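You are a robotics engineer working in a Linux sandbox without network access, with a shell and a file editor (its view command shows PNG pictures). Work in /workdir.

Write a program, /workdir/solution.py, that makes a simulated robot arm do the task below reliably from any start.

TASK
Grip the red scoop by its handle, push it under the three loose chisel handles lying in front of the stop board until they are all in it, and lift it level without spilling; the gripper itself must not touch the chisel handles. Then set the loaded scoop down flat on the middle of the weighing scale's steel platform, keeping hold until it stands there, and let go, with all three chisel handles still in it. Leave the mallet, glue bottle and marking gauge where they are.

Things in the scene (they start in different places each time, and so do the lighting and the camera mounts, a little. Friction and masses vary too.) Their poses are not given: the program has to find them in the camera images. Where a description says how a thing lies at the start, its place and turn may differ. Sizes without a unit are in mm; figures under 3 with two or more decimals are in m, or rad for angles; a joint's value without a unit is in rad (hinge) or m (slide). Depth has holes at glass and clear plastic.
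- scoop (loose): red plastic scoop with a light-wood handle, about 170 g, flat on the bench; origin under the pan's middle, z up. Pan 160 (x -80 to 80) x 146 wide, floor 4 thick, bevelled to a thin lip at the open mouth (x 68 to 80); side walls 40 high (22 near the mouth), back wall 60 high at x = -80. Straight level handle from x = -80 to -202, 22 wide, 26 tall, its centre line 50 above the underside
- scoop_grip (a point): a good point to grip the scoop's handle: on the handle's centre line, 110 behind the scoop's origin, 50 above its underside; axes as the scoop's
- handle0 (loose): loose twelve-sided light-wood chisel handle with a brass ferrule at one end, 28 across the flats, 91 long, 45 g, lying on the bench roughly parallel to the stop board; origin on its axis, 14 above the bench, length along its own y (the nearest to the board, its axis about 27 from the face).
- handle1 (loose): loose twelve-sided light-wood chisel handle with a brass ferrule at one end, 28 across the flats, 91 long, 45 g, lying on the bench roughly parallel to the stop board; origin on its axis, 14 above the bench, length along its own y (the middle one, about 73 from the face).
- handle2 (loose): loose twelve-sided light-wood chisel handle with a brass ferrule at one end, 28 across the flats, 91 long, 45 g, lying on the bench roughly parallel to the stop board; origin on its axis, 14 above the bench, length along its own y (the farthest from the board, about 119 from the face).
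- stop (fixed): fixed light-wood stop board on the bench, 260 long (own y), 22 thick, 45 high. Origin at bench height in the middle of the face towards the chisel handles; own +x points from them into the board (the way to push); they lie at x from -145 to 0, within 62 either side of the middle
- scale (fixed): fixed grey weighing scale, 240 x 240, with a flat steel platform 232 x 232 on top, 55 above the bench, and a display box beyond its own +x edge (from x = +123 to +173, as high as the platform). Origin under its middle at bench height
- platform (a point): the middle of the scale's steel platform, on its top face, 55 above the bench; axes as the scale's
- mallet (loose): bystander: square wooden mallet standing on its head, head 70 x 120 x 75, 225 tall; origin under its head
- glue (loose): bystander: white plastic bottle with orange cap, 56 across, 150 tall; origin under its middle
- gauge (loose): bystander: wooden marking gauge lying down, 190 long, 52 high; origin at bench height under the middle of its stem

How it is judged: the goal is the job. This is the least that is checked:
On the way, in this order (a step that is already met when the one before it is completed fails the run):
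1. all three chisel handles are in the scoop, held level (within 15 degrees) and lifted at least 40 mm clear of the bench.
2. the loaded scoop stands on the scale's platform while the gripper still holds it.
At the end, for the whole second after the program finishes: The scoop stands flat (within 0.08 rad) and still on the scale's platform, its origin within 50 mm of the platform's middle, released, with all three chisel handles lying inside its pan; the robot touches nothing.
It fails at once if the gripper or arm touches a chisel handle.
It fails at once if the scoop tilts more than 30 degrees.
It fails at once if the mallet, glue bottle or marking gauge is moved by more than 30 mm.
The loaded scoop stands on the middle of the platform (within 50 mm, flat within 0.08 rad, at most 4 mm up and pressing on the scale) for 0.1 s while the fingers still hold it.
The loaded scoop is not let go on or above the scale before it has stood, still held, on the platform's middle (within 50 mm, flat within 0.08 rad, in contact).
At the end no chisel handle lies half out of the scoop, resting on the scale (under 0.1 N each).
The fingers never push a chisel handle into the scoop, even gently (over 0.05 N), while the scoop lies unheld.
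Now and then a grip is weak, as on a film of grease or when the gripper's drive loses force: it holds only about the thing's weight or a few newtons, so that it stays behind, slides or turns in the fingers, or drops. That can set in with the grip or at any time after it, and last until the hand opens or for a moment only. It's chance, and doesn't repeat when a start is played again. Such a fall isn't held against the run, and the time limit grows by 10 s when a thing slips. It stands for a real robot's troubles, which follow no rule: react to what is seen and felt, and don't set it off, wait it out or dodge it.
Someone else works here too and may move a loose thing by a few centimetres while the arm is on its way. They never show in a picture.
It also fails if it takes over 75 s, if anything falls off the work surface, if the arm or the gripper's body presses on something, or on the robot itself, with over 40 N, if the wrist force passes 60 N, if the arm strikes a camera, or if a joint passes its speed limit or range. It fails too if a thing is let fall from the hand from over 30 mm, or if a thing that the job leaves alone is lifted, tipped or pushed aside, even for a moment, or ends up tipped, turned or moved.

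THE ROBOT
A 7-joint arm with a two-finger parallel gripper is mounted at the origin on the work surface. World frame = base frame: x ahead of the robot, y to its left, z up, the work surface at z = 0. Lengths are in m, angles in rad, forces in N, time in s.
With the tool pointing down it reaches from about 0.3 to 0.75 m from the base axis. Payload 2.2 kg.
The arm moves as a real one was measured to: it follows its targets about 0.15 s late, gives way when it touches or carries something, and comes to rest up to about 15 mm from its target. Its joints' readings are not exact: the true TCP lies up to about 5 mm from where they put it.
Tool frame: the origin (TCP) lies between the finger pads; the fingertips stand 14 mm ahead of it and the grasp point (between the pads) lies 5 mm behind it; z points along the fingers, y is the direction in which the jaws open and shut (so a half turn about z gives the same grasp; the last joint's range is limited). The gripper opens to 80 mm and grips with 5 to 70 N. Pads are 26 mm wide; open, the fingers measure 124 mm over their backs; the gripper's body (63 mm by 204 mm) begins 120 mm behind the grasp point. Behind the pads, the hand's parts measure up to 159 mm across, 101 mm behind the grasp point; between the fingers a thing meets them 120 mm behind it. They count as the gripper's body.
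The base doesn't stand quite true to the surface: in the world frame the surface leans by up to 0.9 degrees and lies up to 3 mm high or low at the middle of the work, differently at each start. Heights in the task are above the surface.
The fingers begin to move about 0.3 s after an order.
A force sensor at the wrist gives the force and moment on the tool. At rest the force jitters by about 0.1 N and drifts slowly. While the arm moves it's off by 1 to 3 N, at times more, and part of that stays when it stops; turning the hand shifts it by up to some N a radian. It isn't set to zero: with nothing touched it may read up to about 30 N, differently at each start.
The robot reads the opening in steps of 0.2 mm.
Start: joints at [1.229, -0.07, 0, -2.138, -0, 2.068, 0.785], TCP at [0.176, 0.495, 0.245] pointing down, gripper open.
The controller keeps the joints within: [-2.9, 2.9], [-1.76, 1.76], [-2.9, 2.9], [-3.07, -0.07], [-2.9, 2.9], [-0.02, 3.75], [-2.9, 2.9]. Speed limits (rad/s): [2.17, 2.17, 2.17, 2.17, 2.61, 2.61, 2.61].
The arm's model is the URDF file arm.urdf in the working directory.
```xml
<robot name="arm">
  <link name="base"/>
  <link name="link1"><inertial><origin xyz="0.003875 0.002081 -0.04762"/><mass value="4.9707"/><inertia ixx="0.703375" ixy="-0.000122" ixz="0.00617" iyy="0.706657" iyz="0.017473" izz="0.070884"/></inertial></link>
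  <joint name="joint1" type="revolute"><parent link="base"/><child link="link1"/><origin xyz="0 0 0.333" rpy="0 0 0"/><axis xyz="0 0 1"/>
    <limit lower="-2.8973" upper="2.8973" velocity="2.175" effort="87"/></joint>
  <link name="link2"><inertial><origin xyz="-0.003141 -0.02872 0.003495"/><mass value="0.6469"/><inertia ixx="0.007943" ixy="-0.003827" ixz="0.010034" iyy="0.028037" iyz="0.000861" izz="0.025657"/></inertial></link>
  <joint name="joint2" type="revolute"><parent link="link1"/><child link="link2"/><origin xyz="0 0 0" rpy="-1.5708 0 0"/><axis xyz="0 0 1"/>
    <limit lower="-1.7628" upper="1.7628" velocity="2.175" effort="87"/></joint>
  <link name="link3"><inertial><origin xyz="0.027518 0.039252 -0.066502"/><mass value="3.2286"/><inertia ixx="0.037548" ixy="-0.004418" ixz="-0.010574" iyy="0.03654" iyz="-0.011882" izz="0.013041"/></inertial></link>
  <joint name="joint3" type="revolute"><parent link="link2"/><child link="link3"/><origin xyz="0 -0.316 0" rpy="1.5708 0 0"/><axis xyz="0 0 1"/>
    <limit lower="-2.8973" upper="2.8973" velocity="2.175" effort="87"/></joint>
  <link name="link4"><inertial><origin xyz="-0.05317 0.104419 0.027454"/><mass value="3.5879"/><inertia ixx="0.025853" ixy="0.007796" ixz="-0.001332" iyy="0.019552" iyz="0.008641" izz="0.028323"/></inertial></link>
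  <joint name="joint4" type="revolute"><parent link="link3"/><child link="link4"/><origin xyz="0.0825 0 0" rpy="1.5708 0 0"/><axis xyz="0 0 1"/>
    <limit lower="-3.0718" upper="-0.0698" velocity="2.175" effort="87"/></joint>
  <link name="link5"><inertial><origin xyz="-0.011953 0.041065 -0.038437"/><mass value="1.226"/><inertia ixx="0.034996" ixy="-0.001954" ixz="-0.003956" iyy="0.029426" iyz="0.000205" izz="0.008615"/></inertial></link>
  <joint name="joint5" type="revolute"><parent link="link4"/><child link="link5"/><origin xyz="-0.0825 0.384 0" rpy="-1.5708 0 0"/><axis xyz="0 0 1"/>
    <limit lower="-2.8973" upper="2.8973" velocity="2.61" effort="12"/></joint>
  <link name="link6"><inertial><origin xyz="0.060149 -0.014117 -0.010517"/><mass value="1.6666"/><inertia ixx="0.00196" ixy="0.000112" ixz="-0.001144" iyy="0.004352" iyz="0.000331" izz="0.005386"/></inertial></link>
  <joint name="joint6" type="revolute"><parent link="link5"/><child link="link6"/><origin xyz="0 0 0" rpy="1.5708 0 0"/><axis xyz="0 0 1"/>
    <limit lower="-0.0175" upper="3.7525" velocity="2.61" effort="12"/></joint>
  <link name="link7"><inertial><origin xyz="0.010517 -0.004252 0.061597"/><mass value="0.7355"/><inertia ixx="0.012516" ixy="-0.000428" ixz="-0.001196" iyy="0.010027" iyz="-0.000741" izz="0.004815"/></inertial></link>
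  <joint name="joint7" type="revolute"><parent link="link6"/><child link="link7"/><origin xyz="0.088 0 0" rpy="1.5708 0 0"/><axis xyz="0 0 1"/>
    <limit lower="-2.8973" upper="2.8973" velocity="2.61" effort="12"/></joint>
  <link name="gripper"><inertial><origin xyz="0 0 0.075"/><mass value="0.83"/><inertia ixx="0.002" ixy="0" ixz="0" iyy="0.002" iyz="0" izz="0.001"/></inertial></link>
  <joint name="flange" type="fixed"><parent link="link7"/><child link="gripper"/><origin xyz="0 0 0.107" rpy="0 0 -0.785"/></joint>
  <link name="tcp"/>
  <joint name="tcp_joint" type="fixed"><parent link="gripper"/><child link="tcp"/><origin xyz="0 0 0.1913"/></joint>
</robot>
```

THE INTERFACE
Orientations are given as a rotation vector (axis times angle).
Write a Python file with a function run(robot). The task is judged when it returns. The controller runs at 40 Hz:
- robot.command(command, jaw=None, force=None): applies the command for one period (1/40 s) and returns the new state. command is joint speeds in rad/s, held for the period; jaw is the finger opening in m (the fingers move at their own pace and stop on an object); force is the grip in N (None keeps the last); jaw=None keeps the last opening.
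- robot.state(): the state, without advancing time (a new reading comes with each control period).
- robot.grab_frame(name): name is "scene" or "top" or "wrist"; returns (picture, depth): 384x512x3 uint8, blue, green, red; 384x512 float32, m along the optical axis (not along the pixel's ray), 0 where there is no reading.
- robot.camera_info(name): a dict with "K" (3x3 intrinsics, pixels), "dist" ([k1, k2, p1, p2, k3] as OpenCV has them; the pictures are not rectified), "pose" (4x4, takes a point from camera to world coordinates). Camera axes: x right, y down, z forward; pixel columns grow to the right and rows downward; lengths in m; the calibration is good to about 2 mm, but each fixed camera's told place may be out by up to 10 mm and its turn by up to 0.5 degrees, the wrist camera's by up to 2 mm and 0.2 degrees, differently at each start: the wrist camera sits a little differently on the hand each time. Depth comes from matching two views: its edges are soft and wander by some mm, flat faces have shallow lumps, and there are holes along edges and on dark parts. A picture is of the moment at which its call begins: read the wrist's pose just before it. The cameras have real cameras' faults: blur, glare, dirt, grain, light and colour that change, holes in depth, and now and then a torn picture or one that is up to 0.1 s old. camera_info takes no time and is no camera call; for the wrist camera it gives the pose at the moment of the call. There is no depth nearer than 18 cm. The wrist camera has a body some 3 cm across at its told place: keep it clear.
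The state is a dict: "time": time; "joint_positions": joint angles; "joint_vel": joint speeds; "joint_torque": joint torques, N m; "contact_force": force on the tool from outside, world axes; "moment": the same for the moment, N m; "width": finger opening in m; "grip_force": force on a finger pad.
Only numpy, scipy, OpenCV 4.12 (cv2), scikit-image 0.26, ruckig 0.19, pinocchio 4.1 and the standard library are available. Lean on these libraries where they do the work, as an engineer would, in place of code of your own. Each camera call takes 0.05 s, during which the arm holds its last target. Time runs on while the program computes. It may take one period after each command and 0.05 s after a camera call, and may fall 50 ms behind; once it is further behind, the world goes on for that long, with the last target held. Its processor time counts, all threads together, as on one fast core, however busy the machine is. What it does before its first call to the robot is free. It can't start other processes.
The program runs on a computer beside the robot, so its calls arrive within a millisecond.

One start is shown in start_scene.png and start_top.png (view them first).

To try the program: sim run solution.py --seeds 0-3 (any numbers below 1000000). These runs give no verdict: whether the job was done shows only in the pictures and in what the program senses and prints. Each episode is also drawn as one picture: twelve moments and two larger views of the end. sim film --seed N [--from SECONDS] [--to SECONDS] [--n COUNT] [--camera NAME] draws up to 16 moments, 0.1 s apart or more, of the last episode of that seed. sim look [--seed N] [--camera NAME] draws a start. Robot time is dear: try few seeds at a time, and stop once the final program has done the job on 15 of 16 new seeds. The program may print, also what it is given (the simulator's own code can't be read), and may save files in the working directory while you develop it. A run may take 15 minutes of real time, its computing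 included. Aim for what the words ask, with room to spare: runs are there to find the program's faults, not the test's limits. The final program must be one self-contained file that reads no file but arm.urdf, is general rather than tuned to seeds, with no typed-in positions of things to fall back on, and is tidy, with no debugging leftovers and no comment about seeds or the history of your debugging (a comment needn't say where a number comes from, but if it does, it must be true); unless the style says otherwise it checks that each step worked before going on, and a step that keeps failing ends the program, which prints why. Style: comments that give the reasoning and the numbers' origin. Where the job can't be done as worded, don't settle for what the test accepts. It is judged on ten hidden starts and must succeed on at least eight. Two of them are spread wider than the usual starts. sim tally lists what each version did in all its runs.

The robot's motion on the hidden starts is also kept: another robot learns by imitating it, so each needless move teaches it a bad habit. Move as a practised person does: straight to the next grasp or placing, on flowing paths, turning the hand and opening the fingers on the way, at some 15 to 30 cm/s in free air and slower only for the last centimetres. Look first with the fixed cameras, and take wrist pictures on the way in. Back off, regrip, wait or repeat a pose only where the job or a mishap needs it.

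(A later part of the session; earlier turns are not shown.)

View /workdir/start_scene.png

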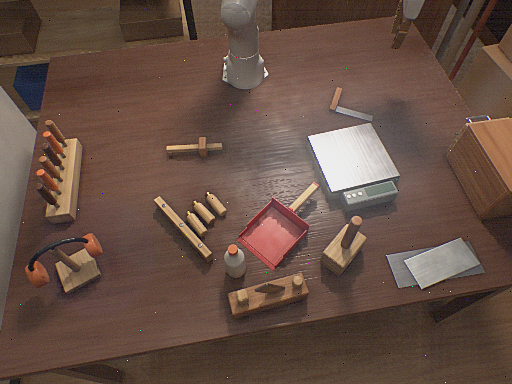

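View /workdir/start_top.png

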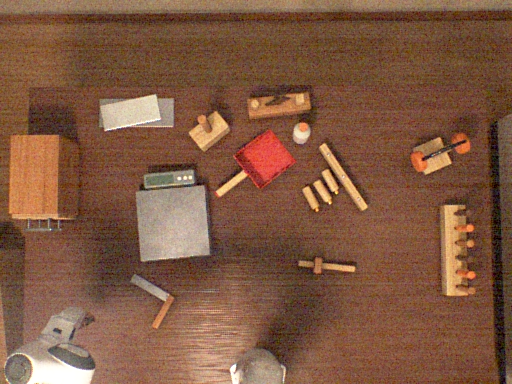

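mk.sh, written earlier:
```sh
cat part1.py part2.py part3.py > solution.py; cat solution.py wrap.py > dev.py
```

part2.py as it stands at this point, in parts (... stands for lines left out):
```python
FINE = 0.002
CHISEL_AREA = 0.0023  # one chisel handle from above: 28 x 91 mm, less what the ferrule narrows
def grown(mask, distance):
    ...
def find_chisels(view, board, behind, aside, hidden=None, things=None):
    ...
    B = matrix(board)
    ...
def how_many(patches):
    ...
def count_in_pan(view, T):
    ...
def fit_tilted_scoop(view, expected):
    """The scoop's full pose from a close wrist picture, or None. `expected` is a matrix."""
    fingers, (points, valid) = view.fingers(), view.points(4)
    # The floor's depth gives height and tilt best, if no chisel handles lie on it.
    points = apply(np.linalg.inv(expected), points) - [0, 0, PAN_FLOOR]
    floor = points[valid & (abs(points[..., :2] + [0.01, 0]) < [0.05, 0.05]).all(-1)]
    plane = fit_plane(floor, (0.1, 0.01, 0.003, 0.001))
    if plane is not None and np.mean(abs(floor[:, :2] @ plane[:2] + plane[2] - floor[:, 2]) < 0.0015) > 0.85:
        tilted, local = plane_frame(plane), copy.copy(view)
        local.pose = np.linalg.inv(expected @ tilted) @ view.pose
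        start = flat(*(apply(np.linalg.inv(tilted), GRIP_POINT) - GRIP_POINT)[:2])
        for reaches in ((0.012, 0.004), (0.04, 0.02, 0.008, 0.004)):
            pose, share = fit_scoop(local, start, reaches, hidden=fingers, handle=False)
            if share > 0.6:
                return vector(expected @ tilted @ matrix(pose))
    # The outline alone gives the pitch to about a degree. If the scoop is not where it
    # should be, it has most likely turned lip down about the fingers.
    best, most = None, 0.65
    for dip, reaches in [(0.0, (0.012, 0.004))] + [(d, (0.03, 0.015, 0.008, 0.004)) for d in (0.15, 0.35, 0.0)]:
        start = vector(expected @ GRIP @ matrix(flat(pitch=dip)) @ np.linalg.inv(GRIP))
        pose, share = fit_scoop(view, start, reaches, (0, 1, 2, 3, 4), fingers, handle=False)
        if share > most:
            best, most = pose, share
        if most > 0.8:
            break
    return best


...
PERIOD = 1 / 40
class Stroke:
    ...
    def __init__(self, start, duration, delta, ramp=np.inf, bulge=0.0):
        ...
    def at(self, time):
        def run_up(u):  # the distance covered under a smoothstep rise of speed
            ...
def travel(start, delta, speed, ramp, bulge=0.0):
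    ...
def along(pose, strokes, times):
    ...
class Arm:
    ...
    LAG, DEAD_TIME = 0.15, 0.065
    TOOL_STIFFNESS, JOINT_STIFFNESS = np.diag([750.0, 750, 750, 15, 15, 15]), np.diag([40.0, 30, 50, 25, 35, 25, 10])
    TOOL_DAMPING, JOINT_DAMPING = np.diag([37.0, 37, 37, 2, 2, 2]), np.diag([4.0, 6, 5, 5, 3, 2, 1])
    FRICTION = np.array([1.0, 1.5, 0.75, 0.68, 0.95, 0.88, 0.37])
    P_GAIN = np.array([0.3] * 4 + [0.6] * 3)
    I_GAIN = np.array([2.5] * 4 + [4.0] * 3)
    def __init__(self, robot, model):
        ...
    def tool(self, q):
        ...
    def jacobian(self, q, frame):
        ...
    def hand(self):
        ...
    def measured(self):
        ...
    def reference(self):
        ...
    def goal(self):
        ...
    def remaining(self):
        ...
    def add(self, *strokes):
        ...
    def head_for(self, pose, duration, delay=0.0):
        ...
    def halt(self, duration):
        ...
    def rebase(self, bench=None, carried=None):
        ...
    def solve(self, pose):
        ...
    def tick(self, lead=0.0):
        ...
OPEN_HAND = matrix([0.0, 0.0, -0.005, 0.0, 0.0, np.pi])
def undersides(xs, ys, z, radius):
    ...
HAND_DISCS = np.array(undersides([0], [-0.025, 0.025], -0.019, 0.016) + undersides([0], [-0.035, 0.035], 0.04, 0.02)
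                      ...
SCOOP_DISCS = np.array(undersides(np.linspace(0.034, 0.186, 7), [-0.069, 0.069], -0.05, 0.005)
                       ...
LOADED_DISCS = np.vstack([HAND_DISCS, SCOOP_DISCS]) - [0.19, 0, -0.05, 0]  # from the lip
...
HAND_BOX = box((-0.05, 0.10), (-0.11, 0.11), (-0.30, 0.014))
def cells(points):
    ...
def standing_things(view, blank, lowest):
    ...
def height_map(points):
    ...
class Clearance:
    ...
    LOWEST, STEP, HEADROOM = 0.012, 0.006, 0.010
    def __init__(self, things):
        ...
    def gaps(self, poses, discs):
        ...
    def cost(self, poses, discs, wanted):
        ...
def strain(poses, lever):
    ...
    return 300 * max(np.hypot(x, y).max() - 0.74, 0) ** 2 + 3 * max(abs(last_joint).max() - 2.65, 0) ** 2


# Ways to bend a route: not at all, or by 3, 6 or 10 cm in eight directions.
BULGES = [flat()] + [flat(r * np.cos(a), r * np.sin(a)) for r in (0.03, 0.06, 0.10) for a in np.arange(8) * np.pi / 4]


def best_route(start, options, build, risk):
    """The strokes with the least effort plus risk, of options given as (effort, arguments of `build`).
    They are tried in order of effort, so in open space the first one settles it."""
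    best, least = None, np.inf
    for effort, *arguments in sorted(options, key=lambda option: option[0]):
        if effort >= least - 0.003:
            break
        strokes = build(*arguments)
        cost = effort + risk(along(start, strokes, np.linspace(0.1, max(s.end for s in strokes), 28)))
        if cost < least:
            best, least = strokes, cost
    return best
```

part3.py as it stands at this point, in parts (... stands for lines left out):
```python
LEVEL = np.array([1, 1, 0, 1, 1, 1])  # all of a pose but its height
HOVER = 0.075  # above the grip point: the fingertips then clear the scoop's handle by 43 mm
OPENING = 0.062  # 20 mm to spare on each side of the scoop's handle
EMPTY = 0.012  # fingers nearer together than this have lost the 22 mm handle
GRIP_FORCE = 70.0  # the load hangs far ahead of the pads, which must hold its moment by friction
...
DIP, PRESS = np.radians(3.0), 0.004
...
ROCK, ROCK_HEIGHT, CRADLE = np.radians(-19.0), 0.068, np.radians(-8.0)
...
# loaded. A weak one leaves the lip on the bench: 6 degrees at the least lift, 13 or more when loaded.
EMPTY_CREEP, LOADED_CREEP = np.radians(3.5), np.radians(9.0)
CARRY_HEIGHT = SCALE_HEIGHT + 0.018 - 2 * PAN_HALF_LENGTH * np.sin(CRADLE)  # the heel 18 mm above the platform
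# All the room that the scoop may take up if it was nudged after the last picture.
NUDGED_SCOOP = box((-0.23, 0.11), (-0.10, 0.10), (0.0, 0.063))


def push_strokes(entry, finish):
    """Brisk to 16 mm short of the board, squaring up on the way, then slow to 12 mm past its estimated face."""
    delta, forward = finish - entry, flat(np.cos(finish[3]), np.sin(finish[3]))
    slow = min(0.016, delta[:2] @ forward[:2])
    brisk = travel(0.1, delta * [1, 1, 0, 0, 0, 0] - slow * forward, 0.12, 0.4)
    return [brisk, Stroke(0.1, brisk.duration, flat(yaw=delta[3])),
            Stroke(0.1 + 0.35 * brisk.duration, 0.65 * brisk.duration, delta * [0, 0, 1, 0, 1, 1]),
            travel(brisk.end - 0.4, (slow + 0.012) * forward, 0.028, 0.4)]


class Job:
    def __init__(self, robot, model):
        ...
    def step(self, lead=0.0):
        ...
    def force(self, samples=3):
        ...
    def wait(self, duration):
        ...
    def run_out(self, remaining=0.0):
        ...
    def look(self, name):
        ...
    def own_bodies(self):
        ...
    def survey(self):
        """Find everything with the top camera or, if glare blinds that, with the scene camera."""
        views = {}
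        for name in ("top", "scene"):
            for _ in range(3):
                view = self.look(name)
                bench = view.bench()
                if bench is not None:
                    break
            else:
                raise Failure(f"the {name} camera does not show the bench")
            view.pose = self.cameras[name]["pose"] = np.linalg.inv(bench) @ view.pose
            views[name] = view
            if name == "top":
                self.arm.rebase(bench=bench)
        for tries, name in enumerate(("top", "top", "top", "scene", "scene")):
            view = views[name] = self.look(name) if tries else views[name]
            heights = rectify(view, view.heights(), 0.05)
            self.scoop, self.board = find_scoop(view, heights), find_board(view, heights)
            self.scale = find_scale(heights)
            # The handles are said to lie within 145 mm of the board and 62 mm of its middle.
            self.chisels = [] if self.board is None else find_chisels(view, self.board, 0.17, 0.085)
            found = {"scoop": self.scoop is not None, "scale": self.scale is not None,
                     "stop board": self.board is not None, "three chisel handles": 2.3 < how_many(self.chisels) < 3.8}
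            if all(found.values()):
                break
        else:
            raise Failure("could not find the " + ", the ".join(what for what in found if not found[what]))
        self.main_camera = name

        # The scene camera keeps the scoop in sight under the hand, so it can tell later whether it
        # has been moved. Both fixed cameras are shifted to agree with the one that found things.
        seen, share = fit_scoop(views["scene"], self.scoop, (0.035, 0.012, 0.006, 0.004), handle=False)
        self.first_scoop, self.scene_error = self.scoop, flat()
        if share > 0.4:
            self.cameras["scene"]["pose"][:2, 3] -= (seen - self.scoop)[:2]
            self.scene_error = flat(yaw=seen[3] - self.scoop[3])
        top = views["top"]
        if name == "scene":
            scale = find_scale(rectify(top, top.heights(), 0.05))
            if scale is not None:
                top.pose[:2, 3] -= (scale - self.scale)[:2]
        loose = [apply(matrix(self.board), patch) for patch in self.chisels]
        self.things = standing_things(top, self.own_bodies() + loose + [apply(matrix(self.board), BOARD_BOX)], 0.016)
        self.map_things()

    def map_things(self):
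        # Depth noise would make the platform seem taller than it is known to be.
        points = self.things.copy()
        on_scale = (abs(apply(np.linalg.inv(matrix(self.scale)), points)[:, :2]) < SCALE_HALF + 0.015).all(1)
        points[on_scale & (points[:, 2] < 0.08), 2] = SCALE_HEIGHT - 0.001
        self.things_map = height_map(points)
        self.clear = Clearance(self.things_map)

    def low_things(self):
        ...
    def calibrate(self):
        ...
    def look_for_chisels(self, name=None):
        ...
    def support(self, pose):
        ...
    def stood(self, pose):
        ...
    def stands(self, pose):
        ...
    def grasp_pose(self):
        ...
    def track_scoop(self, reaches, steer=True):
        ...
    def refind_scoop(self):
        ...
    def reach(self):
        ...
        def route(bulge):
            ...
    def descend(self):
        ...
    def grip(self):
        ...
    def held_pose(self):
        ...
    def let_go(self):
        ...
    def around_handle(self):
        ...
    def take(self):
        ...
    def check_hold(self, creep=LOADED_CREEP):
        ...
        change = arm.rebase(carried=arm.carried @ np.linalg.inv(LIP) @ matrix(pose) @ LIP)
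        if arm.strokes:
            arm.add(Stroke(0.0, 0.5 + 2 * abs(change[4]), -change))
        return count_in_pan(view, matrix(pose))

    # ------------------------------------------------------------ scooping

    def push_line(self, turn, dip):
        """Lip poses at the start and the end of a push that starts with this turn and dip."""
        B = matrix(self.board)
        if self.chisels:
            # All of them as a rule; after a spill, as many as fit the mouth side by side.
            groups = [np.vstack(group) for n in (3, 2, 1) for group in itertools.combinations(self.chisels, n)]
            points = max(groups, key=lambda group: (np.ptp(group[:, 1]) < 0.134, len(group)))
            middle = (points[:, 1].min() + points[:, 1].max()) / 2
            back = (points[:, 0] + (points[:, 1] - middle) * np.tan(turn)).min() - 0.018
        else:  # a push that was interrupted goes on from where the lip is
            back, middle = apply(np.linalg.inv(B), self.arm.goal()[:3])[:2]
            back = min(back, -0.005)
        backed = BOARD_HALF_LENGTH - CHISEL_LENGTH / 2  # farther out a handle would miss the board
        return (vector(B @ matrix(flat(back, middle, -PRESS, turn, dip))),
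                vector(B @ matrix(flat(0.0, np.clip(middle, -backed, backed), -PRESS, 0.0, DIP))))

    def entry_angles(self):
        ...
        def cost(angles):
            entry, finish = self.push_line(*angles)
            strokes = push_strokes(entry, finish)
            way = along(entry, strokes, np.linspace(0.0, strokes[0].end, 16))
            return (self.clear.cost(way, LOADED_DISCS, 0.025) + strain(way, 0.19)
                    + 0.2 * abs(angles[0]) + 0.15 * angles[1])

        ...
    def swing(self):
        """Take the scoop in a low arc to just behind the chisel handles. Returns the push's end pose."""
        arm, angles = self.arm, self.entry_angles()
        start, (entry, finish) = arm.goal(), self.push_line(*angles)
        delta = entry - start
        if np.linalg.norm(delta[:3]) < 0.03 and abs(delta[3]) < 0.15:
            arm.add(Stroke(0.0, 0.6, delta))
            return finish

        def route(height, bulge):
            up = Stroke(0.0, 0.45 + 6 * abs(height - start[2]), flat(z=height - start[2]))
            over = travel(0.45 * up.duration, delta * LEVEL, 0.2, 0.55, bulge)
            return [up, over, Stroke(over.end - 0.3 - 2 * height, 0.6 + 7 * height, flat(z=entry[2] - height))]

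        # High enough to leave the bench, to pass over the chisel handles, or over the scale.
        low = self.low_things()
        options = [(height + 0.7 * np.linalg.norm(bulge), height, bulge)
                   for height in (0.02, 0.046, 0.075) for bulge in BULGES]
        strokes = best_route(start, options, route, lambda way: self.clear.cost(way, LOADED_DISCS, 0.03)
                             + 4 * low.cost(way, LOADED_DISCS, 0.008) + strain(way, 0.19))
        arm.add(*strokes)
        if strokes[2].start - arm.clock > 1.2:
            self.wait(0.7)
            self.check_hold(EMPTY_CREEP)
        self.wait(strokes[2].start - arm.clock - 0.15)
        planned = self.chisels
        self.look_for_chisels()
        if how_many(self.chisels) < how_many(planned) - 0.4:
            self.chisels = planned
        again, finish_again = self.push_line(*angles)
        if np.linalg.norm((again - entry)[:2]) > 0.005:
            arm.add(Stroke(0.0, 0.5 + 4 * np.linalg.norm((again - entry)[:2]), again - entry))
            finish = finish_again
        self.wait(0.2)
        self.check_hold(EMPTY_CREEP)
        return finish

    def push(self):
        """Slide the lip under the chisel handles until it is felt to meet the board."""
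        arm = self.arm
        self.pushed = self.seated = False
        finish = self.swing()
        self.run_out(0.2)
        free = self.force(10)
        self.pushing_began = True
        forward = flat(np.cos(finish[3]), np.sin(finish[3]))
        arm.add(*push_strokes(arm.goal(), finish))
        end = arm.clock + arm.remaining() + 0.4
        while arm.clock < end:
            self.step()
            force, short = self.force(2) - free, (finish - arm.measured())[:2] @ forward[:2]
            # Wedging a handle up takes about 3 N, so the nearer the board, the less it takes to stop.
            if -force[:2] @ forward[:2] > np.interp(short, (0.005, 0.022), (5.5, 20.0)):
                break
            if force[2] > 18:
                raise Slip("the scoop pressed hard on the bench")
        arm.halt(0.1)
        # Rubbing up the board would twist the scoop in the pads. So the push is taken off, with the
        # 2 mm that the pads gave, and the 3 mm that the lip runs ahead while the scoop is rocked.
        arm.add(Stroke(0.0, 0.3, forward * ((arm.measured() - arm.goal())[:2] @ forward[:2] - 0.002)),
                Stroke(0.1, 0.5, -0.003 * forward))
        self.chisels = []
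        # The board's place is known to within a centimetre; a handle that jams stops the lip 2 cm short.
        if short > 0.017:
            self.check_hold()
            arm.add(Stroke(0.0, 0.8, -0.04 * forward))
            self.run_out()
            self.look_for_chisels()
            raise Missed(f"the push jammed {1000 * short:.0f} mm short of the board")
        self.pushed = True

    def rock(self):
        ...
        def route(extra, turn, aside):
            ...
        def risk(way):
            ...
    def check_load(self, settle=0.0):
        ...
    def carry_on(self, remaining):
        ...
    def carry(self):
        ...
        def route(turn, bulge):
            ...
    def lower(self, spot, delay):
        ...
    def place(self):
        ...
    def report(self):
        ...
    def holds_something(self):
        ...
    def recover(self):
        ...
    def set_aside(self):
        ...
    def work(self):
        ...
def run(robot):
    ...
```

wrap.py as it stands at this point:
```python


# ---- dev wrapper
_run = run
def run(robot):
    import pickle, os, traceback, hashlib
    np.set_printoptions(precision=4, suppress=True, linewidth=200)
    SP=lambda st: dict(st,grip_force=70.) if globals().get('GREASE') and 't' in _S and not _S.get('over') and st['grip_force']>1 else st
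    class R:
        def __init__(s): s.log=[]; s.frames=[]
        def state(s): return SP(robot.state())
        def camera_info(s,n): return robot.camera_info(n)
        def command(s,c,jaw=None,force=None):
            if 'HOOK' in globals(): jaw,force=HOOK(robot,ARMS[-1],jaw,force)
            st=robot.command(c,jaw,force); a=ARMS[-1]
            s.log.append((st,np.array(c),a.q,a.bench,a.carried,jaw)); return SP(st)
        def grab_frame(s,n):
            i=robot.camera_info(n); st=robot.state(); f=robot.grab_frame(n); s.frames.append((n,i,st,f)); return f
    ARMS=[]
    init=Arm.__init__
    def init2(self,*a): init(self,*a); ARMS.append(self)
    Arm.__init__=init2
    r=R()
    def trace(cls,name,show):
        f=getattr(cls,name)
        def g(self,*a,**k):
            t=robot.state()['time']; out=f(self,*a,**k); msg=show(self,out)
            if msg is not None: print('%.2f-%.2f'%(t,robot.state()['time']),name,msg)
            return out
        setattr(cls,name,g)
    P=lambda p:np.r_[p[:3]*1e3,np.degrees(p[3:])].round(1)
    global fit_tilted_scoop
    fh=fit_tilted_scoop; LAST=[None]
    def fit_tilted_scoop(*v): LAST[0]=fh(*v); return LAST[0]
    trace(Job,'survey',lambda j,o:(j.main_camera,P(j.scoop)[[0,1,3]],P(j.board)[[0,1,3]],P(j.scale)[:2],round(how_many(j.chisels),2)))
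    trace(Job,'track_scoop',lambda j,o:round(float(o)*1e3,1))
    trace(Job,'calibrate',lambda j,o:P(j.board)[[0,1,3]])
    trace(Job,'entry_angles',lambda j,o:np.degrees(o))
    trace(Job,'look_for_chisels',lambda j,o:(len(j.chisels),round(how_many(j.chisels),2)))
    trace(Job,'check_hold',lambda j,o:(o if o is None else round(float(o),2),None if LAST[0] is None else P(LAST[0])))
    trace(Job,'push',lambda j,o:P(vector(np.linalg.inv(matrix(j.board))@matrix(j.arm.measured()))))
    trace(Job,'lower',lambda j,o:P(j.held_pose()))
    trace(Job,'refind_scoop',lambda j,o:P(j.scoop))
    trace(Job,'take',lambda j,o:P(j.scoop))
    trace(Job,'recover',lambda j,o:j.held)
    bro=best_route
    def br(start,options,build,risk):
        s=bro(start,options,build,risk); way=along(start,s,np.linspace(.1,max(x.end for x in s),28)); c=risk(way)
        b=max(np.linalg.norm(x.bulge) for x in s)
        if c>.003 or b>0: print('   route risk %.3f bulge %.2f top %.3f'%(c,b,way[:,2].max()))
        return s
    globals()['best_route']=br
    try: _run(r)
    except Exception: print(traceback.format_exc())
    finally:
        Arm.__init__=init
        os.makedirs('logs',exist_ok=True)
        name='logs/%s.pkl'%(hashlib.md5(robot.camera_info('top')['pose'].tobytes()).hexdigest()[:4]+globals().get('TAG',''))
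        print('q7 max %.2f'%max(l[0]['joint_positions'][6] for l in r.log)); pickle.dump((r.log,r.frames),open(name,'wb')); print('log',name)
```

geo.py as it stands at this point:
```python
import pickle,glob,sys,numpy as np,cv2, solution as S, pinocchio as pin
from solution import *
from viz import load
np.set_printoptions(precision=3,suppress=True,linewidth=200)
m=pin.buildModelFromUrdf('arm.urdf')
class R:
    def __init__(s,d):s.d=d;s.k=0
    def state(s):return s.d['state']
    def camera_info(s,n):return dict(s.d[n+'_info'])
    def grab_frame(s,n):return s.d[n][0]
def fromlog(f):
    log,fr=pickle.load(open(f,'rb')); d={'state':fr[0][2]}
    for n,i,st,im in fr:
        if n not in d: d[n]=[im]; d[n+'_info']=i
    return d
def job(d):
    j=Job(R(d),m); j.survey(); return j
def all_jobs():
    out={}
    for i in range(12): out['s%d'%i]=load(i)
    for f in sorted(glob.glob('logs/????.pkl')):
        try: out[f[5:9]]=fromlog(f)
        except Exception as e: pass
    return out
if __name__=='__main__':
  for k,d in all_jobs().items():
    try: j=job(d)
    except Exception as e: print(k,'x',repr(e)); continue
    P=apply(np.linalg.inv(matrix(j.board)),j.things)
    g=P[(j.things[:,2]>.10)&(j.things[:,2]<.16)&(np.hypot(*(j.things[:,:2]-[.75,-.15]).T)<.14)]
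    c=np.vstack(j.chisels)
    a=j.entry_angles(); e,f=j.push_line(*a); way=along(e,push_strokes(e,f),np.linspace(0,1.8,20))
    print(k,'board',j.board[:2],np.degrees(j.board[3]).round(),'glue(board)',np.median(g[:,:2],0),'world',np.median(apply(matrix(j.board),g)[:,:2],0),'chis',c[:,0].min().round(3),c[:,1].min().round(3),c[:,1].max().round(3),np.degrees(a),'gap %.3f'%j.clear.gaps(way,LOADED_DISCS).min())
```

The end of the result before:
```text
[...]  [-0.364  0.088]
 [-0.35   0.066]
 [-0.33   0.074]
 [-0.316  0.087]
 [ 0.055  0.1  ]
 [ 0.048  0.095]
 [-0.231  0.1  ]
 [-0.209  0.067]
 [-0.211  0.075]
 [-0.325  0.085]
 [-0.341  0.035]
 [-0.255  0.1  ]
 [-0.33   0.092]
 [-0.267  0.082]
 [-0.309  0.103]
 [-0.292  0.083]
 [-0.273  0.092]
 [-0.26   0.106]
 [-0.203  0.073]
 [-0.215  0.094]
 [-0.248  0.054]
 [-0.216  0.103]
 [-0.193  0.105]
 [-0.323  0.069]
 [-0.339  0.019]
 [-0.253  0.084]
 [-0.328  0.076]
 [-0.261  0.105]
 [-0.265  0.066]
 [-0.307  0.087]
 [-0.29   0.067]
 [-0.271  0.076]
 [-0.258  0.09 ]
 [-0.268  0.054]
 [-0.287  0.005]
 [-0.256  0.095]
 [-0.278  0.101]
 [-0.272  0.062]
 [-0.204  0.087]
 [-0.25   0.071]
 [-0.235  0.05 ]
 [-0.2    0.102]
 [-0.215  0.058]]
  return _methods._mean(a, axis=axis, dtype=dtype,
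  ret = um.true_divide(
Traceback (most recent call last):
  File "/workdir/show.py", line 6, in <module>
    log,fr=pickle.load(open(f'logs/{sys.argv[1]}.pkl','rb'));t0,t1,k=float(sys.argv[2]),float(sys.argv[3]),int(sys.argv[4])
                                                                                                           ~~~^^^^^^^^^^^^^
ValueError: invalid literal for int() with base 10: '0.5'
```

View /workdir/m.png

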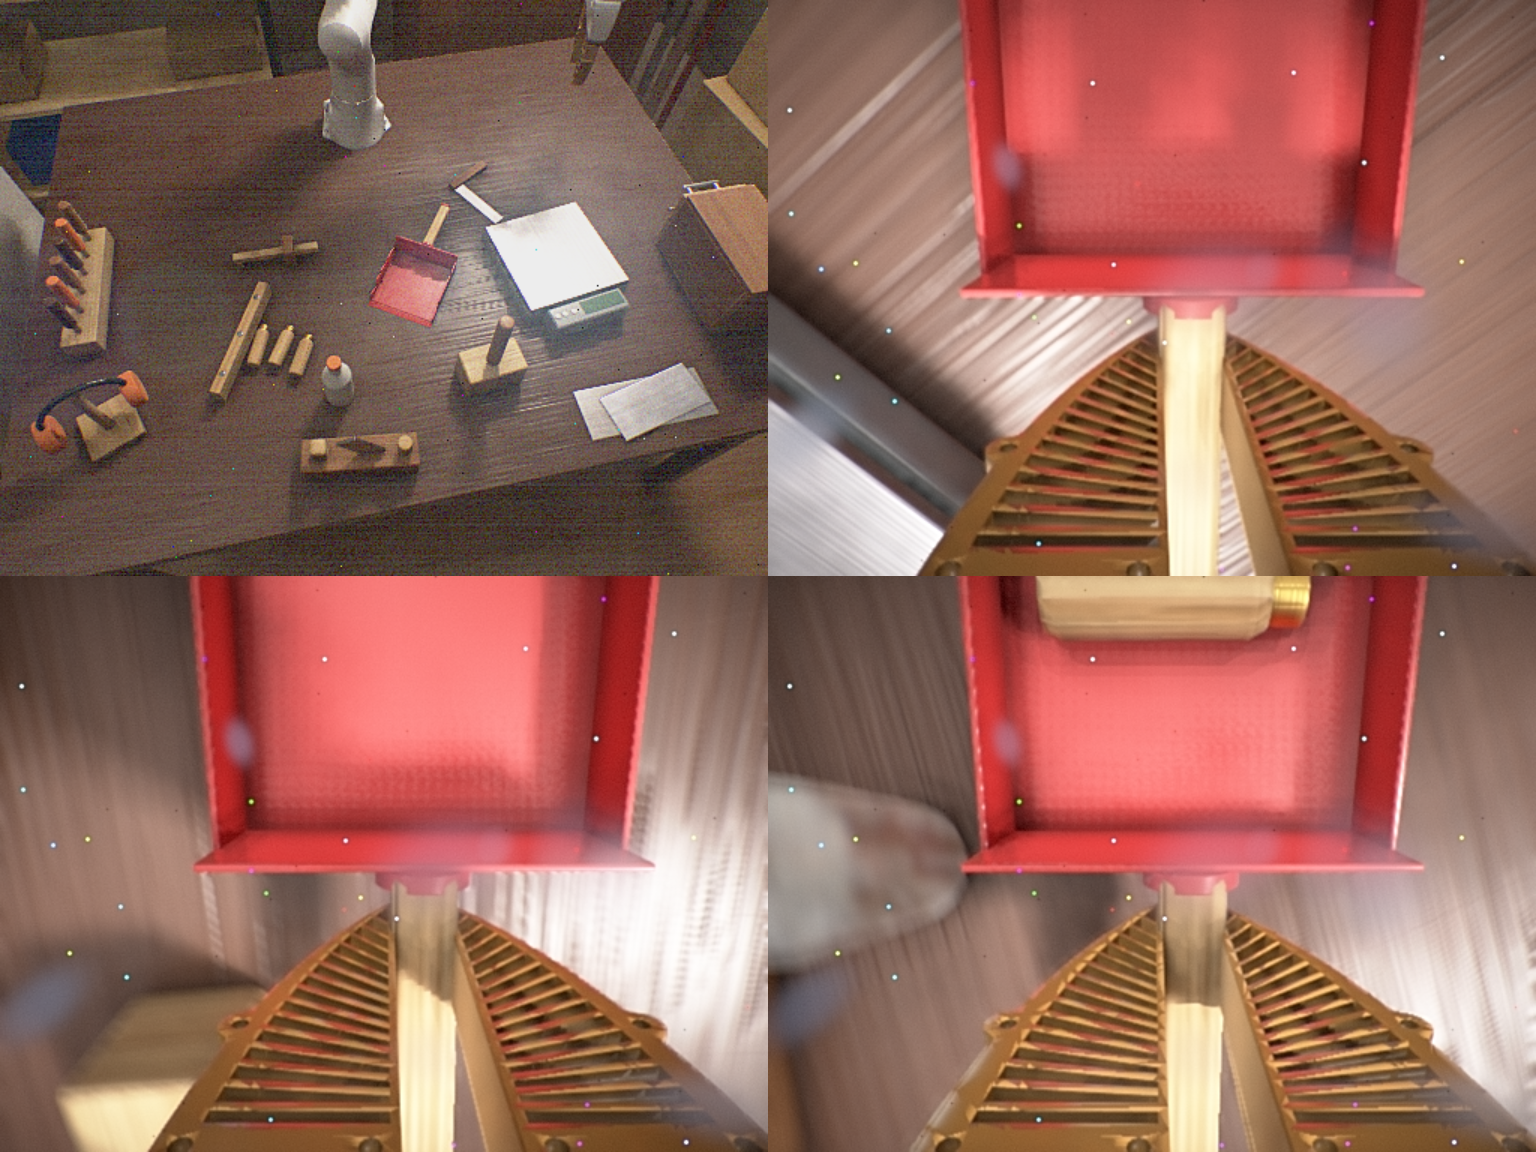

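```bash
cd /workdir && cp solution.py v19.py && cat > mc.py <<'E'
import sys,time,copy,os,warnings; warnings.simplefilter('ignore')
from geo import *
from multiprocessing import Pool
D=all_jobs(); keys=['s%d'%i for i in range(11)]+['0eb9','3881','82d1','bf9e','eb19','f6e4']
def glue_of(j):
    t=j.things; near=(np.hypot(*(t[:,:2]-[.78,-.16]).T)<.14)
    c=np.median(t[near&(t[:,2]>.125)&(t[:,2]<.17)][:,:2],0); return c,np.hypot(*(t[:,:2]-c).T)<.045
J={k:job(D[k]) for k in keys}; G={k:glue_of(J[k]) for k in keys}
def true_gap(way,c):
    P=np.array([apply(matrix(p),LOADED_DISCS[:,:3]) for p in way]); r=np.interp(P[...,2],(.105,.125,.15,.151),(.028,.013,.011,-.2))
    return (np.hypot(*(P[...,:2]-c).transpose(2,0,1))-r-LOADED_DISCS[:,3]).min()
class K:
    def __init__(s): s.t=0
    def state(s): return {'time':s.t,'joint_positions':s.arm.q.copy(),'contact_force':s.f(),'moment':np.zeros(3),'width':.02,'grip_force':70}
    def command(s,*a): s.t+=.025; s.way.append(s.arm.reference()); s.qs.append(s.arm.q); return s.state()
def case(kg):
    k,g=kg; j=job(D[k]); c=G[g][0]
    j.things=np.vstack([j.things[~G[k][1]],J[g].things[G[g][1]]]); j.map_things()
    Bi=np.linalg.inv(matrix(j.board)); rel=apply(Bi,np.r_[c,0])[:2]
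    if (abs(apply(np.linalg.inv(matrix(j.scoop)),np.r_[c,0])[:2])<[.13,.125]).all(): return None
    a=j.arm; r=K(); r.arm=a; r.way=[]; r.qs=[]; j.robot=a.robot=r; r.f=lambda:np.zeros(3); a.stamp=0
    a.head_for(j.grasp_pose(),2); j.run_out(); a.rebase(carried=np.linalg.inv(a.hand())@matrix(j.scoop)@LIP); j.held=True
    j.look_for_chisels=lambda *a:None; j.check_hold=lambda *a:3
    fw=matrix(j.board)[:3,0]
    def f():
        x=apply(Bi@matrix(a.reference()),np.array([[0,.07,0],[0,-.07,0]]))[:,0].max(); return -fw*3000*max(x,0)
    r.f=f; out=[]; info=''; cpu=0
    try:
      for name in ('push','rock','carry'):
        r.way=[]; getattr(j,name)(); way=np.array(r.way)
        if name=='push':
            i=np.argmax(way[:,2]>.012) if way[:,2].max()>.012 else 0; i+=np.argmax(way[i:,2]<-.0035); parts=[way[:i+1],way[i:]]
            e=vector(Bi@matrix(way[i])); f_=vector(Bi@matrix(way[-1])); info='entry y %.0f turn %.0f dip %.0f end y %.0f'%(e[1]*1e3,*np.degrees(e[3:5]),f_[1]*1e3)
        else: parts=[way]
        out+=[(true_gap(w[::2],c),j.clear.gaps(w,LOADED_DISCS).min()) for w in parts]
    except Failure as e: info='STOP '+str(e)[:40]; out=[(np.nan,np.nan)]*4
    except Missed as e: info+=' MISSED '+str(e); out=[(np.nan,np.nan)]*4
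    return k,g,rel,np.array(out)*1e3,info,r.t
C=[];N=0
for k in keys:
    for g in keys:
        p=apply(np.linalg.inv(matrix(J[k].board)),np.r_[G[g][0],0])
        if min(np.hypot(p[0]-x,p[1]) for x in (-.027,-.073,-.119))>.11 and p[0]<-.04:
            N+=1
            if p[1]<.115 or k==g: C.append((k,g))
if __name__=='__main__':
    with Pool(os.cpu_count()) as p: res=[x for x in p.map(case,C) if x]
    res.sort(key=lambda x:x[2][1])
    for k,g,rel,o,info,t in res: print('%5s %5s'%(k,g),(rel*1e3).round().astype(int),'true',' '.join('%4.0f'%v for v in o[:,0]),'| map',' '.join('%4.0f'%v for v in o[:,1]),info,'%.1f'%t)
    g=np.array([x[3][:,0].min() for x in res]); print('of',N,'stop',np.isnan(g).sum(),'<0',(g<0).sum(),'<5',(g<5).sum(),'<10',(g<10).sum())
E
nproc; time python3 mc.py
```

```text
4
 eb19    s1 [-287    5] true  -26  -34  -25   30 | map   -5  -16  -12   29 entry y -1 turn 0 dip 8 end y -1 10.7
 eb19   s10 [-235   50] true  -28  -32   -9   27 | map   -5  -15   -4   30 entry y -1 turn 20 dip 8 end y -1 10.2
 eb19    s0 [-268   54] true  -16  -19   15   15 | map   -5   -5   15   20 entry y -1 turn 15 dip 8 end y -1 10.4
 82d1    s1 [-248   54] true  -24  -25    3   29 | map   -5  -13    7   27 entry y -1 turn 15 dip 8 end y -1 10.1
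 eb19  eb19 [-215   58] true  -25  -30  -16   23 | map   -5  -17  -10   24 entry y -1 turn 15 dip 8 end y -1 10.3
 eb19    s6 [-272   62] true   -5   -5   23   39 | map   -0   -5   17   43 entry y -1 turn 20 dip 3 end y -1 10.2
   s0    s8 [-325   64] true   12   12   39   41 | map   13   11   41   41 entry y 0 turn 20 dip 3 end y 0 10.5
   s0   s10 [-350   66] true   12   12   59   58 | map   14   18   65   64 entry y 0 turn 15 dip 3 end y 0 10.5
   s4    s1 [-209   67] true  -29  -31  -17   23 | map   -5  -27  -15   19 entry y 6 turn 5 dip 8 end y 6 10.3
 eb19    s9 [-250   71] true   -3   -6   17   53 | map    5   -0   13   56 entry y -1 turn 20 dip 3 end y -1 10.2
   s0    s0 [-382   71] true   22   23   87   82 | map   22   33   83   78 entry y 0 turn 0 dip 8 end y 0 10.8
   s0  eb19 [-330   74] true   20   23   51   52 | map   21   24   54   54 entry y 0 turn 20 dip 3 end y 0 10.5
   s5    s1 [-211   75] true  -31  -31  -11   23 | map   -5  -17   -9   24 entry y 8 turn 0 dip 3 end y 8 9.5
   s0    s6 [-386   79] true   19   19   95   91 | map   19   24   83   78 entry y 0 turn 0 dip 3 end y 0 10.8
   s0    s2 [-311   80] true   15   15   46   46 | map   19   19   48   48 entry y 0 turn 15 dip 3 end y 0 10.5
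   s7    s8 [-267   82] true    7    4   22   22 | map    7    5   26   26 entry y 5 turn 20 dip 3 end y 5 11.3
 eb19    s7 [-204   87] true   -5  -10    6   15 | map   -0   -5    2   16 entry y -1 turn 15 dip 3 end y -1 10.4
   s0  f6e4 [-316   87] true   22   22   53   52 | map   23   19   50   50 entry y 0 turn 15 dip 3 end y 0 10.5
   s0    s9 [-364   88] true   23   23   84   84 | map   30   30   83   78 entry y 0 turn 0 dip 8 end y 0 10.8
   s7  eb19 [-273   92] true   17   16   16   15 | map   18   18   24   24 entry y 5 turn 20 dip 3 end y 5 11.3
 82d1    s0 [-215   94] true    9    3   16   21 | map   13    5   11   24 entry y -1 turn 20 dip 3 end y -1 9.8
 eb19    s3 [-256   95] true   21   18   25   27 | map   26   19   21   27 entry y -1 turn 20 dip 3 end y -1 10.3
   s7    s2 [-255  100] true   15   12   24   26 | map   18   14   21   30 entry y 5 turn 15 dip 8 end y 5 11.4
 eb19    s4 [-278  101] true   34   32   29   28 | map   26   26   32   32 entry y -1 turn 20 dip 3 end y -1 10.3
   s0    s7 [-317  103] true   27   27   61   61 | map   28   28   65   65 entry y 0 turn 10 dip 3 end y 0 10.6
 82d1    s6 [-216  103] true   17   11   24   30 | map   18   11   21   33 entry y -1 turn 20 dip 3 end y -1 9.8
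 82d1    s9 [-193  105] true   12    7   18   17 | map   16   14   21   23 entry y -1 turn 15 dip 3 end y -1 10.1
   s7  f6e4 [-260  106] true   24   23   17   17 | map   21   19   21   21 entry y 5 turn 20 dip 3 end y 5 11.3
   s4    s2 [-111  111] true   45    3    3   20 | map   24    5    9   24 entry y 6 turn 15 dip 3 end y 6 10.0
 eb19  0eb9 [-201  111] true   19   14   26   27 | map    9    5   21   24 entry y -1 turn 15 dip 3 end y -1 10.4
   s4    s0 [-183  112] true    8    5   11   14 | map    6    5   15   18 entry y 6 turn 10 dip 3 end y 6 10.3
   s0    s3 [-370  112] true   31   36  105  106 | map   33   34   83   78 entry y 0 turn 0 dip 3 end y 0 10.8
   s5    s0 [-176  114] true    6    4    8   10 | map   11    9   15   14 entry y 8 turn 10 dip 3 end y 8 9.5
  s10    s1 [-223  115] true   26   21   20   20 | map   24   18   21   27 entry y 2 turn 20 dip 3 end y 2 10.2
 eb19    s5 [-226  115] true   30   25   23   23 | map   26   19   26   26 entry y -1 turn 20 dip 3 end y -1 10.3
   s9    s9 [-143  119] true   15   11   12   24 | map   18   14   16   28 entry y 6 turn 0 dip 3 end y 6 10.3
   s7    s7 [-263  122] true   24   24   32   31 | map   27   25   30   30 entry y 5 turn 5 dip 3 end y 5 11.5
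   s1    s1 [-79 122] true   62   22   22   22 | map   56   18   18   20 entry y -2 turn 0 dip 3 end y -2 9.2
   s2    s2 [-128  133] true   28   25   25   25 | map   26   28   28   28 entry y 6 turn -0 dip 3 end y 6 9.7
  s10   s10 [-158  136] true   32   32   32   32 | map   28   33   35   33 entry y 2 turn 0 dip 3 end y 2 10.5
 82d1  82d1 [-149  146] true   46   45   45   45 | map   26   26   48   33 entry y -1 turn 5 dip 3 end y -1 10.1
   s5    s5 [-115  156] true   56   46   46   45 | map   31   31   44   43 entry y 8 turn 0 dip 3 end y 8 9.6
   s4    s4 [-186  160] true   55   53   56   58 | map   24   26   62   33 entry y 6 turn 15 dip 3 end y 6 10.1
   s6    s6 [-276  181] true   30   76   93   69 | map   21   71   71   67 entry y 3 turn -0 dip 3 end y 3 10.1
 f6e4  f6e4 [-176  182] true   79   80   82   82 | map   71   76   78   80 entry y 0 turn -0 dip 3 end y 0 10.3
 0eb9  0eb9 [-81 226] true  137  121  121  121 | map   23   29   81   85 entry y 3 turn 0 dip 3 end y 3 10.4
   s8    s8 [-136  273] true  118  176  176  152 | map   26   43   57   57 entry y -5 turn -0 dip 3 end y -5 10.1
   s3    s3 [-160  289] true  111  190  190  194 | map   36   45   90   88 entry y -3 turn 0 dip 3 end y -3 9.7
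 3881  3881 [-245  320] true  106  214  223  162 | map   29   43   59   61 entry y 4 turn -0 dip 3 end y 4 11.7
 bf9e  bf9e [-93 347] true   54  248  248  224 | map   31   30   54   54 entry y -3 turn 10 dip 3 end y -3 10.2
of 251 stop 0 <0 10 <5 15 <10 16

real	0m39.231s
user	1m41.645s
sys	0m4.839s
```

```bash
cd /workdir && python3 - <<'E'
def between(f,a,b,new):
    s=open(f).read(); i=s.index(a); j=s.index(b,i) if b else len(s); open(f,'w').write(s[:i]+new+s[j:])
def sub(f,a,b):
    s=open(f).read(); assert s.count(a)==1,(f,a,s.count(a)); open(f,'w').write(s.replace(a,b))
s=open('part2.py').read(); tail=s[s.index("    return best\n",s.index("def best_route"))+len("    return best\n"):]
between('part2.py','def best_route',None,'''def cheapest(options, risk):
    """The arguments with the least effort plus risk, of options given as (effort, arguments of `risk`).
    They are tried in order of effort, so in open space the first one settles it."""
    best, least = None, np.inf
    for effort, *arguments in sorted(options, key=lambda option: option[0]):
        if effort >= least - 0.003:
            break
        cost = effort + risk(*arguments)
        if cost < least:
            best, least = arguments, cost
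    return best


def poses_along(start, strokes):
    return along(start, strokes, np.linspace(0.1, max(stroke.end for stroke in strokes), 28))


def best_route(start, options, build, risk):
    """The strokes that `build` makes of the cheapest option; `risk` judges the poses on the way."""
    return build(*cheapest(options, lambda *arguments: risk(poses_along(start, build(*arguments)))))
'''+tail)
between('part3.py','def push_strokes','class Job','''def push_strokes(entry, finish, late):
    """Brisk to 16 mm short of the board, then slow to 12 mm past its estimated face.
    The lip is in line by half way, and squares up from the share `late` of the time on."""
    delta, forward = finish - entry, flat(np.cos(finish[3]), np.sin(finish[3]))
    length = delta[:2] @ forward[:2]
    slow = min(0.016, length)
    brisk = travel(0.1, (length - slow) * forward, 0.12 - 0.06 * late, 0.4)
    time = brisk.duration
    return [brisk, Stroke(0.1, 0.55 * time, delta * [1, 1, 0, 0, 0, 0] - length * forward),
            Stroke(0.1 + late * time, (1 - late) * time, flat(yaw=delta[3])),
            Stroke(0.1 + 0.35 * time, 0.65 * time, delta * [0, 0, 1, 0, 1, 1]),
            travel(brisk.end - 0.4, (slow + 0.012) * forward, 0.028, 0.4)]


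''')
between('part3.py','    def push_line','        delta = entry - start','''    def push_line(self, turn, dip, side):
        """Lip poses at the start and the end of a push that starts with this turn and dip. The handles
        pass through the mouth's middle, or 9 mm from its left (`side` 1) or right (-1) wall."""
        B, heading = matrix(self.board), matrix(flat(yaw=turn))
        if self.chisels:
            # All of them as a rule; after a spill, as many as fit the mouth side by side.
            groups = [np.vstack(group) for n in (3, 2, 1) for group in itertools.combinations(self.chisels, n)]
            points = max(groups, key=lambda group: (np.ptp(group[:, 1]) < 0.134, len(group)))
            middle = (points[:, 1].min() + points[:, 1].max()) / 2
            x, y = (points[:, 0] + (points[:, 1] - middle) * np.tan(turn)).min() - 0.018, middle
            if side and np.ptp(points[:, 1]) < 0.122:
                ahead, left = apply(heading.T, points)[:, :2].T
                x, y = heading[:2, :2] @ [ahead.min() - 0.016, side * ((side * left).max() - 0.061)]
                middle = side * ((side * points[:, 1]).max() - 0.061)
        else:  # a push that was interrupted goes on from where the lip is
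            x, middle = apply(np.linalg.inv(B), self.arm.goal()[:3])[:2]
            x, y = min(x, -0.005), middle
        backed = BOARD_HALF_LENGTH - CHISEL_LENGTH / 2  # farther out a handle would miss the board
        return (vector(B @ matrix(flat(x, y, -PRESS, turn, dip))),
                vector(B @ matrix(flat(0.0, np.clip(middle, -backed, backed), -PRESS, 0.0, DIP))))

    def push_poses(self, line, late):
        entry, finish = self.push_line(*line)
        return poses_along(entry, push_strokes(entry, finish, late))

    def plan_push(self):
        """Square to the board, unless a bystander beside the lane has to be passed at an angle, or a
        steeper dip lifts the end of the scoop's handle over the scale. Returns (line, late)."""
        def risk(line, late):
            way = self.push_poses(line, late)
            return self.clear.cost(way, LOADED_DISCS, 0.025) + strain(way, 0.19)

        choices = itertools.product(np.radians(np.arange(-30, 31, 5)), (DIP, np.radians(8)), (0, 1, -1), (0.0, 0.45))
        return cheapest([(0.2 * abs(turn) + 0.15 * dip + 0.025 * abs(side) + 0.06 * late, (turn, dip, side), late)
                         for turn, dip, side, late in choices
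                         if side * turn >= 0 and (side or abs(turn) < 0.36)], risk)

    def swing(self, line):
        """Take the scoop in a low arc to just behind the chisel handles. Returns the push's end pose."""
        arm = self.arm
        start, (entry, finish) = arm.goal(), self.push_line(*line)
''')
sub('part3.py','self.push_line(*angles)','self.push_line(*line)')
sub('part3.py','        finish = self.swing()\n','        line, late = self.plan_push()\n        finish = self.swing(line)\n')
sub('part3.py','push_strokes(arm.goal(), finish))','push_strokes(arm.goal(), finish, late))')
sub('part3.py','''BOARD_BOX)], 0.016)
        self.map_things()
''','''BOARD_BOX)], 0.016)
        self.map_things()
        if self.clear.gaps(self.push_poses(*self.plan_push()), LOADED_DISCS).min() < -0.002:
            raise Failure("something stands so close behind the chisel handles that the scoop cannot get past it")
''')
sub('part3.py','''        self.things_map = height_map(points)
''','''        points[points[:, 2] > 0.08, 2] += 0.012  # soft depth rounds off the bottle's shoulder
        self.things_map = height_map(points)
''')
sub('wrap.py',"trace(Job,'entry_angles',lambda j,o:np.degrees(o))","trace(Job,'plan_push',lambda j,o:(np.degrees(o[0][:2]),o[0][2],o[1],round(float(j.clear.gaps(j.push_poses(*o),LOADED_DISCS).min()),3)))")
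sub('geo.py',"j=Job(R(d),m); j.survey(); return j","j=Job(R(d),m)\n    try: j.survey()\n    except Failure as e:\n        if 'close' not in str(e): raise\n    return j")
sub('mc.py',"    try:\n      for name","    try:\n      t0=time.process_time(); pl=j.plan_push(); cpu=time.process_time()-t0; pg=j.clear.gaps(j.push_poses(*pl),LOADED_DISCS).min()\n      for name")
sub('mc.py',"    return k,g,rel,np.array(out)*1e3,info,r.t","    info+=' side %d late %.2f plan %.0f cpu %.2f'%(pl[0][2],pl[1],pg*1e3,cpu)\n    return k,g,rel,np.array(out)*1e3,info,r.t")
E
sh mk.sh; python3 mc.py
```

```text
 eb19    s1 [-287    5] true    3  -22  -17   29 | map   -0  -12  -12   21 entry y -34 turn 30 dip 3 end y -12 side 1 late 0.45 plan -12 cpu 0.22 10.2
 eb19   s10 [-235   50] true   15   -4   -1   36 | map   19   -4   -6   38 entry y -34 turn 30 dip 3 end y -12 side 1 late 0.45 plan -2 cpu 0.24 10.2
 eb19    s0 [-268   54] true   25   23   26   58 | map   28   15   15   54 entry y -30 turn 25 dip 8 end y -12 side 1 late 0.45 plan 24 cpu 0.22 10.3
 82d1    s1 [-248   54] true   13    4    8   23 | map   13   -2    0   24 entry y -24 turn 25 dip 3 end y -6 side 1 late 0.45 plan 0 cpu 0.25 10.0
 eb19  eb19 [-215   58] true    6   -9   -6   33 | map    9   -8   -8   33 entry y -30 turn 25 dip 3 end y -12 side 1 late 0.45 plan -8 cpu 0.19 10.3
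 eb19    s6 [-272   62] true   22   22   33   57 | map   23   21   21   43 entry y -25 turn 20 dip 8 end y -12 side 1 late 0.45 plan 21 cpu 0.22 10.4
   s0    s8 [-325   64] true   19   24   43   44 | map   20   21   45   45 entry y -27 turn 15 dip 3 end y -4 side 1 late 0.00 plan 21 cpu 0.12 10.5
   s0   s10 [-350   66] true   21   21   61   61 | map   22   24   70   66 entry y -18 turn 10 dip 3 end y -4 side 1 late 0.00 plan 24 cpu 0.08 10.6
   s4    s1 [-209   67] true   13   -8   -6   34 | map    9  -13  -13   33 entry y -28 turn 30 dip 3 end y -6 side 1 late 0.45 plan -13 cpu 0.24 10.0
 eb19    s9 [-250   71] true   13   13   21   31 | map   18    8   15   22 entry y -21 turn 15 dip 8 end y -12 side 1 late 0.45 plan 10 cpu 0.25 10.7
   s0    s0 [-382   71] true   22   23   87   82 | map   22   29   83   78 entry y 0 turn 0 dip 8 end y 0 side 0 late 0.00 plan 29 cpu 0.00 10.8
   s0  eb19 [-330   74] true   20   19   54   56 | map   21   19   59   55 entry y -18 turn 10 dip 3 end y -4 side 1 late 0.00 plan 21 cpu 0.07 10.6
   s5    s1 [-211   75] true   14   -5   -3   29 | map   11  -13  -13   28 entry y -21 turn 30 dip 3 end y 0 side 1 late 0.45 plan -13 cpu 0.25 9.5
   s0    s6 [-386   79] true   19   19   95   91 | map   19   19   83   78 entry y 0 turn 0 dip 3 end y 0 side 0 late 0.00 plan 19 cpu 0.00 10.8
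   s0    s2 [-311   80] true   24   19   48   47 | map   28   24   33   33 entry y -18 turn 10 dip 8 end y -4 side 1 late 0.00 plan 24 cpu 0.10 10.6
   s7    s8 [-267   82] true   18   15   22   23 | map   19   16   21   26 entry y -20 turn 10 dip 3 end y -6 side 1 late 0.45 plan 18 cpu 0.14 11.7
 eb19    s7 [-204   87] true   16    8   17   33 | map   18    4    6   33 entry y -21 turn 15 dip 3 end y -12 side 1 late 0.45 plan 6 cpu 0.26 10.5
   s0  f6e4 [-316   87] true   31   31   53   52 | map   28   19   40   40 entry y 0 turn 20 dip 3 end y 0 side 0 late 0.00 plan 21 cpu 0.09 10.5
   s0    s9 [-364   88] true   23   23   84   84 | map   27   27   83   78 entry y 0 turn 0 dip 8 end y 0 side 0 late 0.00 plan 27 cpu 0.01 10.8
   s7  eb19 [-273   92] true   27   16   33   34 | map   24   18   17   17 entry y -20 turn 10 dip 3 end y -6 side 1 late 0.00 plan 19 cpu 0.09 11.4
 82d1    s0 [-215   94] true   17   12   21   26 | map   19   -7    3   26 entry y -14 turn 10 dip 8 end y -6 side 1 late 0.45 plan -6 cpu 0.22 10.3
 eb19    s3 [-256   95] true   38   25   46   59 | map   26   26   14   43 entry y -21 turn 15 dip 3 end y -12 side 1 late 0.00 plan 26 cpu 0.10 10.2
   s7    s2 [-255  100] true   24   19   45   73 | map   25   21   17   37 entry y -20 turn 10 dip 8 end y -6 side 1 late 0.00 plan 21 cpu 0.10 11.3
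 eb19    s4 [-278  101] true   34   32   39   40 | map   26   26   16   17 entry y -1 turn 20 dip 3 end y -1 side 0 late 0.00 plan 26 cpu 0.10 10.3
   s0    s7 [-317  103] true   13   14   61   60 | map   14   16   44   44 entry y 0 turn 5 dip 3 end y 0 side 0 late 0.00 plan 18 cpu 0.01 10.7
 82d1    s6 [-216  103] true   18   10   27   24 | map   23    4   15   26 entry y -12 turn 5 dip 8 end y -6 side 1 late 0.00 plan 6 cpu 0.22 10.1
 82d1    s9 [-193  105] true   11    9   22   20 | map   12   -3    2   24 entry y -6 turn 0 dip 3 end y -6 side 1 late 0.00 plan -3 cpu 0.24 10.3
   s7  f6e4 [-260  106] true   21   26   42   44 | map   20   24   17   25 entry y -20 turn 10 dip 8 end y -6 side 1 late 0.00 plan 25 cpu 0.10 11.4
   s4    s2 [-111  111] true   45   15   15   16 | map   26   16   19   19 entry y -12 turn 10 dip 3 end y -6 side 1 late 0.00 plan 16 cpu 0.13 10.2
 eb19  0eb9 [-201  111] true   40   25   36   36 | map   26   14   21   29 entry y -21 turn 15 dip 3 end y -12 side 1 late 0.00 plan 14 cpu 0.17 10.3
   s4    s0 [-183  112] true   25   17   22   23 | map   26    6    6   25 entry y -12 turn 10 dip 3 end y -6 side 1 late 0.00 plan 6 cpu 0.21 10.2
   s0    s3 [-370  112] true   31   36  105  106 | map   28   28   83   78 entry y 0 turn 0 dip 3 end y 0 side 0 late 0.00 plan 28 cpu 0.00 10.8
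   s5    s0 [-176  114] true   12   12   15   17 | map   14   -1   -1   23 entry y 0 turn 0 dip 3 end y 0 side 1 late 0.00 plan -1 cpu 0.25 9.6
  s10    s1 [-223  115] true   29   21   41   28 | map   28   19   14   28 entry y -10 turn 5 dip 3 end y -4 side 1 late 0.00 plan 19 cpu 0.06 10.3
 eb19    s5 [-226  115] true   50   34   49   58 | map   26   26   24   39 entry y -21 turn 15 dip 3 end y -12 side 1 late 0.00 plan 26 cpu 0.10 10.3
   s9    s9 [-143  119] true   23   21   22   19 | map   20   20   24   24 entry y -4 turn 0 dip 3 end y -4 side 1 late 0.00 plan 20 cpu 0.02 10.2
   s7    s7 [-263  122] true   24   24   47   49 | map   27   25   21   28 entry y 5 turn 5 dip 3 end y 5 side 0 late 0.00 plan 25 cpu 0.01 11.5
   s1    s1 [-79 122] true   62   22   22   22 | map   56   18   18   20 entry y -2 turn 0 dip 3 end y -2 side 0 late 0.00 plan 18 cpu 0.00 9.2
   s2    s2 [-128  133] true   28   25   25   25 | map   26   28   28   28 entry y 6 turn -0 dip 3 end y 6 side 0 late 0.00 plan 28 cpu 0.00 9.7
  s10   s10 [-158  136] true   32   32   32   32 | map   28   33   35   33 entry y 2 turn 0 dip 3 end y 2 side 0 late 0.00 plan 33 cpu 0.00 10.5
 82d1  82d1 [-149  146] true   46   45   45   45 | map   26   26   45   36 entry y -1 turn 5 dip 3 end y -1 side 0 late 0.00 plan 26 cpu 0.01 10.2
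   s5    s5 [-115  156] true   56   46   46   45 | map   31   31   44   43 entry y 8 turn 0 dip 3 end y 8 side 0 late 0.00 plan 31 cpu 0.00 9.6
   s4    s4 [-186  160] true   55   53   56   58 | map   24   26   44   32 entry y 6 turn 15 dip 3 end y 6 side 0 late 0.00 plan 26 cpu 0.07 10.2
   s6    s6 [-276  181] true   30   76   93   69 | map   21   69   71   67 entry y 3 turn -0 dip 3 end y 3 side 0 late 0.00 plan 71 cpu 0.00 10.1
 f6e4  f6e4 [-176  182] true   79   80   82   82 | map   71   73   73   80 entry y 0 turn -0 dip 3 end y 0 side 0 late 0.00 plan 69 cpu 0.00 10.3
 0eb9  0eb9 [-81 226] true  137  121  121  121 | map   23   29   81   85 entry y 3 turn 0 dip 3 end y 3 side 0 late 0.00 plan 29 cpu 0.00 10.4
   s8    s8 [-136  273] true  118  176  176  152 | map   26   43   57   57 entry y -5 turn -0 dip 3 end y -5 side 0 late 0.00 plan 43 cpu 0.00 10.1
   s3    s3 [-160  289] true  111  190  190  194 | map   36   45   90   88 entry y -3 turn 0 dip 3 end y -3 side 0 late 0.00 plan 45 cpu 0.00 9.7
 3881  3881 [-245  320] true  106  214  223  162 | map   29   43   59   61 entry y 4 turn -0 dip 3 end y 4 side 0 late 0.00 plan 43 cpu 0.00 11.7
 bf9e  bf9e [-93 347] true   54  248  248  224 | map   31   30   54   54 entry y -3 turn 10 dip 3 end y -3 side 0 late 0.00 plan 31 cpu 0.02 10.2
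of 251 stop 0 <0 5 <5 6 <10 8
```

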